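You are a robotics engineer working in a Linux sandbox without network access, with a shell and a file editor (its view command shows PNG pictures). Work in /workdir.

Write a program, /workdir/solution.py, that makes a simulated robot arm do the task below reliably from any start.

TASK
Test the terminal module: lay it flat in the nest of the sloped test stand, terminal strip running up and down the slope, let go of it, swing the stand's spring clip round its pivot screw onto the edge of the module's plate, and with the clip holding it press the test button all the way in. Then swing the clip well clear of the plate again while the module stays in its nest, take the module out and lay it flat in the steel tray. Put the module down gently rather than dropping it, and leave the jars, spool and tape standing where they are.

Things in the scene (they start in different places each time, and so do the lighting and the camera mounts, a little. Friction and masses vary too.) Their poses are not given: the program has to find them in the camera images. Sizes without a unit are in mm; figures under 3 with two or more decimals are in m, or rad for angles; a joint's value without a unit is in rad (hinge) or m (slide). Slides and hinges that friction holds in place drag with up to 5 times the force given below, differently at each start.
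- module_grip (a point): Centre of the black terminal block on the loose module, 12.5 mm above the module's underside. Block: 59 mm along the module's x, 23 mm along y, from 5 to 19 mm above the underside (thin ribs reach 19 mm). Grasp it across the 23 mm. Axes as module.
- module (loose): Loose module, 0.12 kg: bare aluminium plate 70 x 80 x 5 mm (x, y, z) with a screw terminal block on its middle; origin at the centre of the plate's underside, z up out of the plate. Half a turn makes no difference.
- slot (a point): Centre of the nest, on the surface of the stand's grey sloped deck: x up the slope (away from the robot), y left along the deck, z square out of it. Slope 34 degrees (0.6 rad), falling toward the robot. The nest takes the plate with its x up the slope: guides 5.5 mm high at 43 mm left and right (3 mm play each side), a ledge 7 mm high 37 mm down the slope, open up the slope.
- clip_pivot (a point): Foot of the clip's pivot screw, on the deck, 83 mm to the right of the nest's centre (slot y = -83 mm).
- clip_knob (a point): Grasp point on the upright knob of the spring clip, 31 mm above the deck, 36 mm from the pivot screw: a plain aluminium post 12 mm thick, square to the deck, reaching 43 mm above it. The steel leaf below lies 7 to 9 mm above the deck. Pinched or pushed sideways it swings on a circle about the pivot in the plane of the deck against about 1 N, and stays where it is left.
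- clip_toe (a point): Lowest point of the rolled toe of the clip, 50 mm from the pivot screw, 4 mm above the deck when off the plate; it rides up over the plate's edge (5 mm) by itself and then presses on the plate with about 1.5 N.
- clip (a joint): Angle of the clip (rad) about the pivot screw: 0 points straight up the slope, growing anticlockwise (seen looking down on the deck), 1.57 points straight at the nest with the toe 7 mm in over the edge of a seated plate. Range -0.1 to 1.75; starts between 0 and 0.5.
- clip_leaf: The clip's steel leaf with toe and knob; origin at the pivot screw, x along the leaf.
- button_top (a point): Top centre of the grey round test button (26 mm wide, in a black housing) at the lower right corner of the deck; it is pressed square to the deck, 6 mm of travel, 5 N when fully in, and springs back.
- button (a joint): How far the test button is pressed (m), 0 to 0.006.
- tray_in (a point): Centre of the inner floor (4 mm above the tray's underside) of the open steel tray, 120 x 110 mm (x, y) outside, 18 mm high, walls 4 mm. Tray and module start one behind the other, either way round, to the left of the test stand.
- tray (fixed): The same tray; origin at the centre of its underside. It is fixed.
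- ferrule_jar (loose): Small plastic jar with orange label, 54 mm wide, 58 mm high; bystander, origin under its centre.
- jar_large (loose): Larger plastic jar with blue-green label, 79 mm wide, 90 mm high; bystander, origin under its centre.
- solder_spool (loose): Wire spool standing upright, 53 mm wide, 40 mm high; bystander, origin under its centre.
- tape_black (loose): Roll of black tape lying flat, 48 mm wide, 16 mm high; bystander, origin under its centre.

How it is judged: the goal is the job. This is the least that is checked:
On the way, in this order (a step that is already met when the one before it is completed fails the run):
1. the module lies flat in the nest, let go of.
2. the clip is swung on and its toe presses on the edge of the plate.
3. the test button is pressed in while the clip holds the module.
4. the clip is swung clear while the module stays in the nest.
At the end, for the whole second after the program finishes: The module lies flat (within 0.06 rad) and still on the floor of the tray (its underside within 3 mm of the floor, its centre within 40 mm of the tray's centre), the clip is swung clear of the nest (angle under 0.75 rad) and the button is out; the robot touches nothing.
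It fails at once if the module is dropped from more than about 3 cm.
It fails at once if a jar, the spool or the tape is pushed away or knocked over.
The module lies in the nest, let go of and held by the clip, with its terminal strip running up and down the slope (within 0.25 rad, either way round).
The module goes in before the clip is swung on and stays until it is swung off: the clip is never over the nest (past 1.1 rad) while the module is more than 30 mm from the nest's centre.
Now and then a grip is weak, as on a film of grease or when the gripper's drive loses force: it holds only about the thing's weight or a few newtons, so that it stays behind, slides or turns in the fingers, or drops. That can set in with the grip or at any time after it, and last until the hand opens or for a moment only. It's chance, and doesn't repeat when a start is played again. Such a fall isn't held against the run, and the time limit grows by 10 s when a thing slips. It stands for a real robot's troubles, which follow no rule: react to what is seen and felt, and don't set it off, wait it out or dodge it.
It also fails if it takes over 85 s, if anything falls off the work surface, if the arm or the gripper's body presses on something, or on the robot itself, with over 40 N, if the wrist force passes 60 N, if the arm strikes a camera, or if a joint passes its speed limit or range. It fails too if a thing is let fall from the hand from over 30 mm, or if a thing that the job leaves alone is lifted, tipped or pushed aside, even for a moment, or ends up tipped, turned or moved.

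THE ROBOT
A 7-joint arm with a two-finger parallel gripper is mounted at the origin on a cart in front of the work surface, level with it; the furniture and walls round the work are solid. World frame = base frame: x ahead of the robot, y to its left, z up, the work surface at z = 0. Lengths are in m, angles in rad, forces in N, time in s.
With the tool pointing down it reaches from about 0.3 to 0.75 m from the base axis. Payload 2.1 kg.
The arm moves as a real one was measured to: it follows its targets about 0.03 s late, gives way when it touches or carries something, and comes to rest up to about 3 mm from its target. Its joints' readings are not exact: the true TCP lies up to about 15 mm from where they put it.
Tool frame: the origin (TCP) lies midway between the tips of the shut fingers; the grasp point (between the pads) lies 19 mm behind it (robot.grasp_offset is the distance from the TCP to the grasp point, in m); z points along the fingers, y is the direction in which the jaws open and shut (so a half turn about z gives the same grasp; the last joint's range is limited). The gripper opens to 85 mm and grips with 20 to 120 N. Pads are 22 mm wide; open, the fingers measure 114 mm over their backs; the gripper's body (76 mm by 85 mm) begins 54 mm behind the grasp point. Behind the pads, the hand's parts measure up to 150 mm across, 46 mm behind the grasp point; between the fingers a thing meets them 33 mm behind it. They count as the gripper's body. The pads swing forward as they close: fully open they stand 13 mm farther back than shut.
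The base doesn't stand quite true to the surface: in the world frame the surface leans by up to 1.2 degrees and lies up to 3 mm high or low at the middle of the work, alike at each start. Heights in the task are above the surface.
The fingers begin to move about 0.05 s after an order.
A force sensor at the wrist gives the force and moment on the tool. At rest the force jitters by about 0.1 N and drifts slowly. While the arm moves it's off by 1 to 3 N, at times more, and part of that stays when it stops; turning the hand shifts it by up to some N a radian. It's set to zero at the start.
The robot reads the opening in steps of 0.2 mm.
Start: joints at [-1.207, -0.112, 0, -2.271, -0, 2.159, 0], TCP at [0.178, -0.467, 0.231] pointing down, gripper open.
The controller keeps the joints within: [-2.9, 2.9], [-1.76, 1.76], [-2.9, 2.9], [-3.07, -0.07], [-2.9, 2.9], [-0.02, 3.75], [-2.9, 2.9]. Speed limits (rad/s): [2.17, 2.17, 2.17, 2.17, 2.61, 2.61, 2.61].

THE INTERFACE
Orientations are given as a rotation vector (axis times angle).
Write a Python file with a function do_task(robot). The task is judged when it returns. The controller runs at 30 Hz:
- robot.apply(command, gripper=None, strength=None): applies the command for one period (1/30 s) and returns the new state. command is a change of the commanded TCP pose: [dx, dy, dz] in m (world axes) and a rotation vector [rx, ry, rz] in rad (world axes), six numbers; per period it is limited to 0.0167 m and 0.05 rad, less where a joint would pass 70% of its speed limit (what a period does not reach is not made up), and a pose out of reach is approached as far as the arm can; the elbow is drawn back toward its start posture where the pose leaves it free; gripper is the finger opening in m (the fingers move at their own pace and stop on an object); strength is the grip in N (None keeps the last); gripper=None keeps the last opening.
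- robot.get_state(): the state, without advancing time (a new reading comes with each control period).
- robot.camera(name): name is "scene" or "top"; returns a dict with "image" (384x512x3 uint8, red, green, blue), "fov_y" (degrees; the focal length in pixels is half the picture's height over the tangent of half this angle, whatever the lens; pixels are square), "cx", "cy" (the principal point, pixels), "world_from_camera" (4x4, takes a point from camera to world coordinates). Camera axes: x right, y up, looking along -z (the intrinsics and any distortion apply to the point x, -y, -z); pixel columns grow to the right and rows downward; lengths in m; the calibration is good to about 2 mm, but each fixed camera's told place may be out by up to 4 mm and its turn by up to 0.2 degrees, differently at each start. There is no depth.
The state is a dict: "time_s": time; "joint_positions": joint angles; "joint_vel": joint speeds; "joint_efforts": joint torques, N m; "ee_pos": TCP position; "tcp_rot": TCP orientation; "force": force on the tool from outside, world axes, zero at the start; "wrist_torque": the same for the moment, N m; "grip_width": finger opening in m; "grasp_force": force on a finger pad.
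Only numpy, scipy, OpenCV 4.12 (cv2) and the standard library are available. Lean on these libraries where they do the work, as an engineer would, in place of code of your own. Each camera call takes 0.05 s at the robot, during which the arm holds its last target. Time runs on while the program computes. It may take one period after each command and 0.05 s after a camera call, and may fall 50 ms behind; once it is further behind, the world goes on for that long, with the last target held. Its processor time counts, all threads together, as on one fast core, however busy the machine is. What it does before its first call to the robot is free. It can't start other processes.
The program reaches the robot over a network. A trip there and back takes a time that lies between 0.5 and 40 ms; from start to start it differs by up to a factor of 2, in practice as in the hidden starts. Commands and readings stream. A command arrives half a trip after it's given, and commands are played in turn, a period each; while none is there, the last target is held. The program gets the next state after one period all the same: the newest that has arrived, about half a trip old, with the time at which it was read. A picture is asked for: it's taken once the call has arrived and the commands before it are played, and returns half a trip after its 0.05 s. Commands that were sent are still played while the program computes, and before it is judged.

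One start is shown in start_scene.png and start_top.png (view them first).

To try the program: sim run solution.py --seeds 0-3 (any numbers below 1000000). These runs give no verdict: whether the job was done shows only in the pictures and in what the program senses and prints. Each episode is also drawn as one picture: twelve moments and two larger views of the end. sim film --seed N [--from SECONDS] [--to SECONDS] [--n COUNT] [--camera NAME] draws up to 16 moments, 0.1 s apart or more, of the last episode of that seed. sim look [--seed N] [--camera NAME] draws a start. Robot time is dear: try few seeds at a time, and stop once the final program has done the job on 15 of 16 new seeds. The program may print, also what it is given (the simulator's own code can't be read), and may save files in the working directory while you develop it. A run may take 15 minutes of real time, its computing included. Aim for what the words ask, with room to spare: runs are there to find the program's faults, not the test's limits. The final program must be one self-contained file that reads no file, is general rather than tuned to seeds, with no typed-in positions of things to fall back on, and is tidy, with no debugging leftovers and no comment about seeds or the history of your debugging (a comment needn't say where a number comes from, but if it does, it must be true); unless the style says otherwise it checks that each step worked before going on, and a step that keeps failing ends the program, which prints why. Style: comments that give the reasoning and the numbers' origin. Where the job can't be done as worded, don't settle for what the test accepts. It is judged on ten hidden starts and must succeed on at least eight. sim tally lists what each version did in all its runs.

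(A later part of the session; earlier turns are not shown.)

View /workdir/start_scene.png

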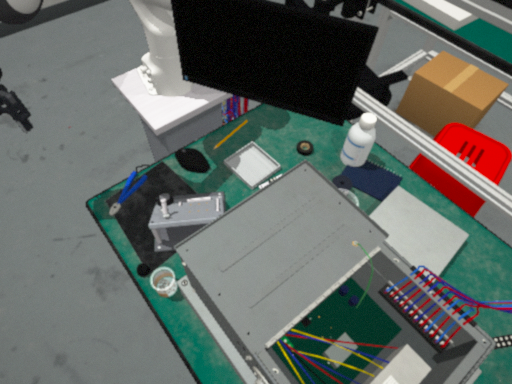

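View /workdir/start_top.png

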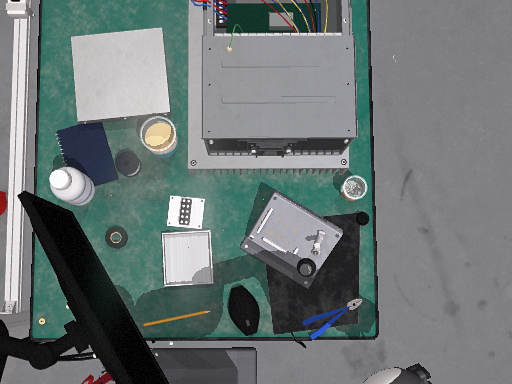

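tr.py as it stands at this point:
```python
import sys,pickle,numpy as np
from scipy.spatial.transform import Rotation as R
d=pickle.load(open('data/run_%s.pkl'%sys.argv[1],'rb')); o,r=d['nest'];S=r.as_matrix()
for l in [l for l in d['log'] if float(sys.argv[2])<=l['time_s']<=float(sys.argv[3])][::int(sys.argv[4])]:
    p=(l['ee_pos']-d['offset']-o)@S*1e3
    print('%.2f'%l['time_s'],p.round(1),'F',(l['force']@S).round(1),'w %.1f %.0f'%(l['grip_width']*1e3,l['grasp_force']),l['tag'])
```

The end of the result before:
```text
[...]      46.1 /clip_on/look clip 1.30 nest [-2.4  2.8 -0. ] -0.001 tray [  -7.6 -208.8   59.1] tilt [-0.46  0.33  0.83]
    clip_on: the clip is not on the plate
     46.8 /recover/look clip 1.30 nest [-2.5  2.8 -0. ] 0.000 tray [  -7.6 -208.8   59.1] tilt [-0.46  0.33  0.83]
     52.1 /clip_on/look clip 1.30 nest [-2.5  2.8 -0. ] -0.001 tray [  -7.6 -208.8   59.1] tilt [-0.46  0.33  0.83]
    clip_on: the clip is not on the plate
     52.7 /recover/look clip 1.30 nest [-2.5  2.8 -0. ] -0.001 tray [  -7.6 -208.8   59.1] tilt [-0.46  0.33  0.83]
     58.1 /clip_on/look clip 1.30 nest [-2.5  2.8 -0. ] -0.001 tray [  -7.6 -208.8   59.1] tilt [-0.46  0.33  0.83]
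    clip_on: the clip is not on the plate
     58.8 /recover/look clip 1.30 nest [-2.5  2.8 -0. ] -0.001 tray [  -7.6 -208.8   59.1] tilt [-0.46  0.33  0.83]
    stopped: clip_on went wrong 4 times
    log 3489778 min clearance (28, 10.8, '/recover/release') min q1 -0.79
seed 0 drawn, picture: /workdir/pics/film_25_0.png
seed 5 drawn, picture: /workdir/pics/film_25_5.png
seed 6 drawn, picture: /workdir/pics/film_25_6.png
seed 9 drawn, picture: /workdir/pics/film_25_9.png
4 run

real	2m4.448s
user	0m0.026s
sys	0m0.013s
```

```bash
cd /workdir; python3 tr.py 3750369 22.6 26.2 3;  python3 tr.py 3489778 9.3 11.2 1;python3 tr.py 3489778 16.5 17.4 1; python3 tr.py 3489778 23.2 24.4 2;  sim film --seed 0 --from 24.3 --to 25.8 --n 8 --camera scene
```

```text
22.62 [ 35.3 -69.6  33.5] F [-1.3 -6.9  1.8] w 38.0 3 /clip_on
22.72 [ 34.1 -68.8  33.9] F [-2.1 -8.4  3.4] w 38.0 2 /clip_on
22.82 [ 32.5 -65.2  34.6] F [-2.6 -8.3  4.3] w 38.0 2 /clip_on
22.92 [ 30.3 -61.   35.4] F [-2.2 -9.1  4.6] w 38.0 2 /clip_on
23.02 [ 27.9 -58.3  36.3] F [ -2.7 -10.1   4.2] w 38.0 2 /clip_on
23.12 [ 25.5 -56.   37.1] F [ -2.1 -10.7   4.2] w 38.0 2 /clip_on
23.22 [ 22.5 -53.5  37.7] F [ -1.3 -11.4   4.3] w 38.0 2 /clip_on
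23.32 [ 19.4 -51.3  38.4] F [ -1.  -11.9   3.9] w 38.0 2 /clip_on
23.42 [ 16.2 -49.6  39. ] F [ -0.3 -12.2   3.8] w 38.0 2 /clip_on
23.52 [ 12.9 -48.4  39.5] F [ -0.  -13.2   4.2] w 38.0 3 /clip_on
23.62 [  9.5 -47.6  40. ] F [  1.2 -13.4   3.5] w 38.0 2 /clip_on
23.72 [  6.1 -47.2  40.4] F [  2.5 -14.7   4.2] w 38.0 3 /clip_on
23.82 [  3.7 -48.   40.8] F [  4.8 -15.1   4.2] w 38.0 3 /clip_on
23.92 [ -0.1 -48.   41.2] F [  4.8 -15.1   2.8] w 38.0 3 /clip_on
24.02 [ -4.3 -47.6  41. ] F [  4.5 -14.3   3.2] w 38.0 3 /clip_on
24.12 [ -6.5 -48.2  41.1] F [  5.3 -13.3   2.9] w 38.0 3 /clip_on
24.22 [ -6.8 -48.4  41.1] F [  5.7 -13.1   2.2] w 38.0 3 /clip_on
24.32 [ -6.8 -48.4  41.1] F [  5.7 -13.2   2.3] w 38.0 3 /clip_on
24.42 [ -6.7 -48.4  41.1] F [  5.1 -13.    2. ] w 38.0 2 /clip_on
24.52 [ -5.8 -48.4  41.4] F [  1.  -12.8  -0.6] w 38.0 0 /clip_on
24.62 [ -2.2 -47.5  43.9] F [  0.  -11.4  -2.3] w 38.0 0 /clip_on
24.72 [  4.4 -46.9  52.3] F [  0.9 -12.4  -1. ] w 38.0 0 /clip_on
24.82 [  7.3 -47.2  60.1] F [  1.1 -12.    0.3] w 38.0 0 /clip_on
24.92 [  5.7 -47.5  60.4] F [  0.3 -11.7  -1. ] w 38.0 0 /clip_on/look
25.02 [  5.7 -47.9  59.9] F [ -0.8 -12.2  -2.6] w 38.0 0 /clip_on/look
25.12 [ 14.  -48.   67.6] F [ -1.  -11.1  -2.8] w 38.0 0 /clip_on/look
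25.22 [ 24.4 -53.   82.3] F [  2.2 -10.5   1.8] w 38.0 0 /clip_on/look
25.32 [ 28.3 -63.6  85.3] F [  0.5 -11.2   1.6] w 38.0 0 /clip_on/look
25.42 [ 28.5 -75.5  77.6] F [ -2.1 -10.5  -0.5] w 38.0 0 /clip_on/look
25.52 [ 31.4 -85.1  72.9] F [ -1.4 -10.   -1.6] w 38.0 0 /clip_on/look
25.62 [ 35.7 -94.1  73.3] F [-1.1 -9.   0.7] w 38.0 0 /clip_on/look
25.72 [  38.9 -104.2   72.6] F [-2.4 -8.8  1.8] w 38.0 0 /clip_on/look
25.82 [  41.3 -114.6   69.3] F [-2.3 -8.3  1.1] w 38.0 0 /clip_on/look
25.92 [  44.3 -124.3   66.4] F [-2.3 -6.9  1. ] w 38.0 0 /clip_on/look
26.02 [  47.6 -134.    64.7] F [-2.1 -6.7  1.9] w 38.0 0 /clip_on/look
26.12 [  50.7 -143.9   63.1] F [-1.3 -5.5  1.7] w 38.0 0 /clip_on/look
9.30 [-201.9  143.2   69.6] F [-3.3  1.8  1.3] w 45.9 0 /load_nest/grasp/touch
9.33 [-202.4  143.2   68.9] F [-3.5  1.8  1.4] w 45.9 0 /load_nest/grasp/touch
9.37 [-202.9  143.2   68.2] F [-2.5  2.2  2.3] w 45.9 1 /load_nest/grasp/touch
9.40 [-203.1  143.2   67.7] F [1.3 2.1 9.9] w 45.9 6 /load_nest/grasp/touch
9.43 [-203.1  143.3   67.8] F [-0.5  0.8  7.9] w 45.9 3 /load_nest/grasp/touch
9.47 [-203.1  143.3   67.8] F [-0.3  1.3  6.9] w 45.9 3 /load_nest/grasp/touch
9.50 [-203.1  143.2   67.8] F [0.  1.7 7.4] w 45.9 4 /load_nest/grasp/touch
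9.53 [-203.1  143.3   67.8] F [0.1 1.4 7.6] w 45.9 4 /load_nest/grasp/touch
9.57 [-203.   143.3   67.8] F [-0.7  1.1  6.9] w 45.9 3 /load_nest/grasp
9.60 [-202.9  143.4   68. ] F [-2.5  1.2  4.1] w 45.9 1 /load_nest/grasp
9.63 [-202.7  143.4   68.1] F [-2.9  1.6  2.5] w 45.9 0 /load_nest/grasp
9.67 [-202.6  143.5   68.2] F [-3.   1.7  2.2] w 45.9 0 /load_nest/grasp
9.70 [-202.6  143.4   68.1] F [-3.3  2.   2.4] w 45.9 0 /load_nest/grasp
9.73 [-202.5  143.3   68.1] F [-3.3  2.   2.2] w 45.9 0 /load_nest/grasp
9.77 [-202.3  143.3   68.2] F [-3.5  1.9  1.6] w 45.9 0 /load_nest/grasp
9.80 [-201.8  143.1   68.2] F [-3.2  1.7  1.3] w 45.9 0 /load_nest/grasp
9.83 [-201.2  142.9   68.2] F [-3.1  1.6  1.4] w 45.9 0 /load_nest/grasp
9.87 [-200.7  142.8   68.3] F [-2.7  1.5  1.5] w 45.9 0 /load_nest/grasp
9.90 [-200.3  142.8   68.4] F [-2.6  1.7  1.5] w 45.9 0 /load_nest/grasp
9.93 [-200.2  142.8   68.5] F [-2.8  1.7  1.4] w 45.4 0 /load_nest/grasp
9.97 [-200.2  142.8   68.6] F [-3.2  1.8  1.3] w 41.4 0 /load_nest/grasp
10.00 [-200.3  142.8   68.6] F [-3.3  1.7  1.2] w 36.4 0 /load_nest/grasp
10.03 [-200.5  142.9   68.8] F [-2.8  1.3  0.9] w 31.5 0 /load_nest/grasp
10.07 [-200.8  143.1   68.9] F [-3.4  1.8  1.5] w 26.4 0 /load_nest/grasp
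10.10 [-200.8  143.3   69. ] F [ 5.1  2.6 12.6] w 21.8 40 /load_nest/grasp
10.13 [-200.2  143.4   69.5] F [-4.   1.7  1. ] w 21.1 61 /load_nest/grasp
10.17 [-200.1  143.3   69.5] F [-3.9  1.8  0.7] w 21.1 61 /load_nest/grasp
10.20 [-200.3  143.    69.5] F [-4.1  1.9 -0.1] w 21.1 61 /load_nest/grasp
10.23 [-200.7  142.5   69.4] F [-3.8  2.   0.8] w 21.1 61 /load_nest/carry
10.27 [-200.9  142.3   69.4] F [-2.9  1.9  2.6] w 21.1 62 /load_nest/carry
10.30 [-200.7  142.2   69.5] F [-1.7  1.6  4.9] w 21.1 62 /load_nest/carry
10.33 [-200.4  142.2   69.8] F [-2.3  1.1  3.5] w 21.1 61 /load_nest/carry
10.37 [-199.9  142.1   70.1] F [-3.   1.3  1.9] w 22.4 21 /load_nest/carry
10.40 [-199.4  142.3   70.5] F [-3.6  1.6  0.4] w 22.9 6 /load_nest/carry
10.43 [-198.8  142.6   71.1] F [-4.   1.6  0.4] w 22.9 7 /load_nest/carry
10.47 [-198.   142.9   72.3] F [-4.1  1.6 -0.1] w 23.1 4 /load_nest/carry
10.50 [-196.7  143.1   74.2] F [-4.2  1.4 -0.1] w 23.1 2 /load_nest/carry
10.53 [-194.8  143.2   76.8] F [-3.8  1.4  0.2] w 22.9 1 /load_nest/carry
10.57 [-192.3  143.3   79.9] F [-3.8  1.8  0.6] w 19.9 0 /load_nest/carry
10.60 [-189.7  143.5   83.5] F [-3.3  1.8  0.9] w 14.6 0 /load_nest/carry
10.63 [-187.3  143.9   87.2] F [-3.1  1.8  0.8] w 9.2 0 /recover/release
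10.67 [-185.1  144.2   90.7] F [-2.5  1.7  1.8] w 3.9 0 /recover/release
10.70 [-183.5  144.4   93.3] F [-2.2  1.9  3. ] w 1.2 0 /recover/release
10.73 [-182.7  144.6   94.6] F [-1.6  2.   3.2] w 5.5 0 /recover/release
10.77 [-182.9  144.4   94.7] F [-1.7  2.1  2.4] w 10.4 0 /recover/release
10.80 [-183.9  143.8   94.2] F [-2.9  1.8  1.8] w 15.3 0 /recover/release
10.83 [-185.2  143.3   93.4] F [-3.3  1.7  1.5] w 20.2 0 /recover/release
10.87 [-186.3  142.8   92.3] F [-3.3  1.4  1.1] w 25.3 0 /recover/release
10.90 [-186.9  142.7   91.4] F [-3.5  1.6  0.6] w 30.3 0 /recover/release
10.93 [-187.1  142.8   90.7] F [-3.6  1.5  0.6] w 35.4 0 /recover/release
10.97 [-187.   142.9   90.5] F [-3.2  1.6  1.4] w 40.3 0 /recover/release
11.00 [-186.8  143.    90.6] F [-3.   1.8  1.2] w 44.9 0 /recover/release
11.03 [-186.5  143.2   90.7] F [-3.1  1.9  1.2] w 45.9 0 /recover/release
11.07 [-186.3  143.4   90.8] F [-3.2  1.8  1.3] w 45.9 0 /recover/release
11.10 [-186.2  143.5   90.8] F [-3.1  1.8  1.4] w 45.9 0 /recover/release
11.13 [-186.3  143.6   90.9] F [-3.2  1.7  1.3] w 45.9 0 /recover/look
11.17 [-186.3  143.6   90.9] F [-3.3  1.7  1.3] w 45.9 0 /recover/look
11.20 [-186.3  143.6   90.9] F [-3.2  1.6  1.1] w 45.9 0 /recover/look
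16.50 [-198.8  139.8   67.6] F [-3.3  1.6  1.3] w 36.4 0 /load_nest/grasp
16.53 [-199.   140.    67.7] F [-2.7  1.2  1. ] w 31.5 0 /load_nest/grasp
16.57 [-199.3  140.2   67.9] F [-3.   1.8  1.1] w 26.4 0 /load_nest/grasp
16.60 [-199.3  140.4   68. ] F [ 5.1  2.7 12.3] w 21.8 40 /load_nest/grasp
16.63 [-198.7  140.4   68.4] F [-4.1  1.6  0.9] w 21.1 61 /load_nest/grasp
16.67 [-198.6  140.3   68.5] F [-3.9  1.8  0.3] w 21.1 61 /load_nest/grasp
16.70 [-198.8  140.    68.4] F [-4.3  1.9 -0.4] w 21.1 61 /load_nest/grasp
16.73 [-199.2  139.6   68.4] F [-3.7  1.7  0.9] w 21.1 61 /load_nest/carry
16.77 [-199.3  139.3   68.4] F [-2.9  1.6  2.7] w 21.1 62 /load_nest/carry
16.80 [-199.1  139.3   68.4] F [-1.8  1.4  5.1] w 21.1 62 /load_nest/carry
16.83 [-198.8  139.3   68.7] F [-2.2  1.   3.7] w 21.1 61 /load_nest/carry
16.87 [-198.4  139.3   69.1] F [-3.   1.2  1.9] w 22.4 21 /load_nest/carry
16.90 [-197.9  139.4   69.4] F [-3.5  1.3  0.6] w 22.9 6 /load_nest/carry
16.93 [-197.3  139.7   70.1] F [-4.   1.6 -0. ] w 23.1 6 /load_nest/carry
16.97 [-196.5  140.    71.3] F [-4.1  1.3 -0.2] w 23.2 3 /load_nest/carry
17.00 [-195.1  140.1   73.1] F [-4.4  1.1 -0.4] w 23.2 1 /load_nest/carry
17.03 [-193.2  140.3   75.7] F [-4.   1.4 -0.2] w 22.9 1 /load_nest/carry
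17.07 [-190.7  140.4   78.9] F [-3.6  1.2  0.3] w 20.1 0 /load_nest/carry
17.10 [-188.2  140.6   82.4] F [-3.1  1.8  0.9] w 14.6 0 /load_nest/carry
17.13 [-185.7  140.9   86.1] F [-2.5  2.1  1.2] w 9.2 0 /recover/release
17.17 [-183.6  141.3   89.7] F [-2.1  2.5  2.5] w 3.9 0 /recover/release
17.20 [-182.   141.5   92.3] F [-2.1  1.7  3.5] w 1.4 0 /recover/release
17.23 [-181.2  141.6   93.5] F [-1.9  1.8  3.2] w 5.5 0 /recover/release
17.27 [-181.3  141.5   93.6] F [-2.1  2.4  2.1] w 10.4 0 /recover/release
17.30 [-182.3  140.9   93.2] F [-2.5  1.4  1.6] w 15.3 0 /recover/release
17.33 [-183.7  140.3   92.3] F [-3.5  1.5  1.1] w 20.4 0 /recover/release
17.37 [-184.8  140.    91.3] F [-3.7  1.3  0.9] w 25.3 0 /recover/release
17.40 [-185.4  139.8   90.3] F [-3.7  1.6  0.8] w 30.3 0 /recover/release
23.21 [-197.1  137.4   67.3] F [-4.7  1.2  1.1] w 21.1 61 /load_nest/grasp
23.27 [-197.4  136.9   67.3] F [-4.3  1.9 -0.2] w 21.1 61 /load_nest/grasp
23.34 [-197.7  136.3   67.2] F [-3.   2.1  2. ] w 21.1 61 /load_nest/carry
23.41 [-197.7  136.4   67.3] F [-3.4  1.8  1.3] w 21.1 61 /load_nest/carry
23.48 [-197.3  136.6   67.5] F [-5.1  1.5 -0.6] w 21.1 61 /load_nest/carry
23.54 [-195.6  137.1   69. ] F [-5.3  1.8 -1.2] w 21.1 61 /load_nest/carry
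23.61 [-192.5  137.2   73.9] F [-5.7  1.3 -1. ] w 21.1 61 /load_nest/carry
23.68 [-187.9  137.5   81. ] F [-5.5  1.7  0.1] w 21.1 61 /load_nest/carry
23.74 [-182.6  138.3   88. ] F [-4.3  1.8  0.4] w 21.1 61 /load_nest/carry
23.81 [-179.   139.2   93.5] F [-4.1  2.9  1.3] w 21.1 61 /load_nest/carry
23.88 [-178.4  139.2   96.6] F [-3.6  2.6  0.9] w 21.1 61 /load_nest/carry
23.94 [-179.3  138.9   96.7] F [-3.9  3.  -0.5] w 21.1 61 /load_nest/carry
24.01 [-179.7  137.9   95.8] F [-4.3  2.3 -1. ] w 21.1 61 /load_nest/carry
24.07 [-179.2  137.3   95. ] F [-3.3  1.1 -1.4] w 21.1 61 /load_nest/carry
24.14 [-178.5  137.6   94.4] F [-3.5  1.3 -0.9] w 21.1 61 /load_nest/carry
24.21 [-178.8  138.4   94.2] F [-3.2  2.  -1.7] w 21.1 61 /load_nest/carry
24.27 [-179.4  139.1   94.4] F [-3.2  2.6 -1.4] w 21.1 61 /load_nest/carry
24.34 [-179.7  139.4   94.7] F [-3.1  2.  -1.5] w 21.1 61 /load_nest/carry
picture: /workdir/pics/part_0_0.png
```

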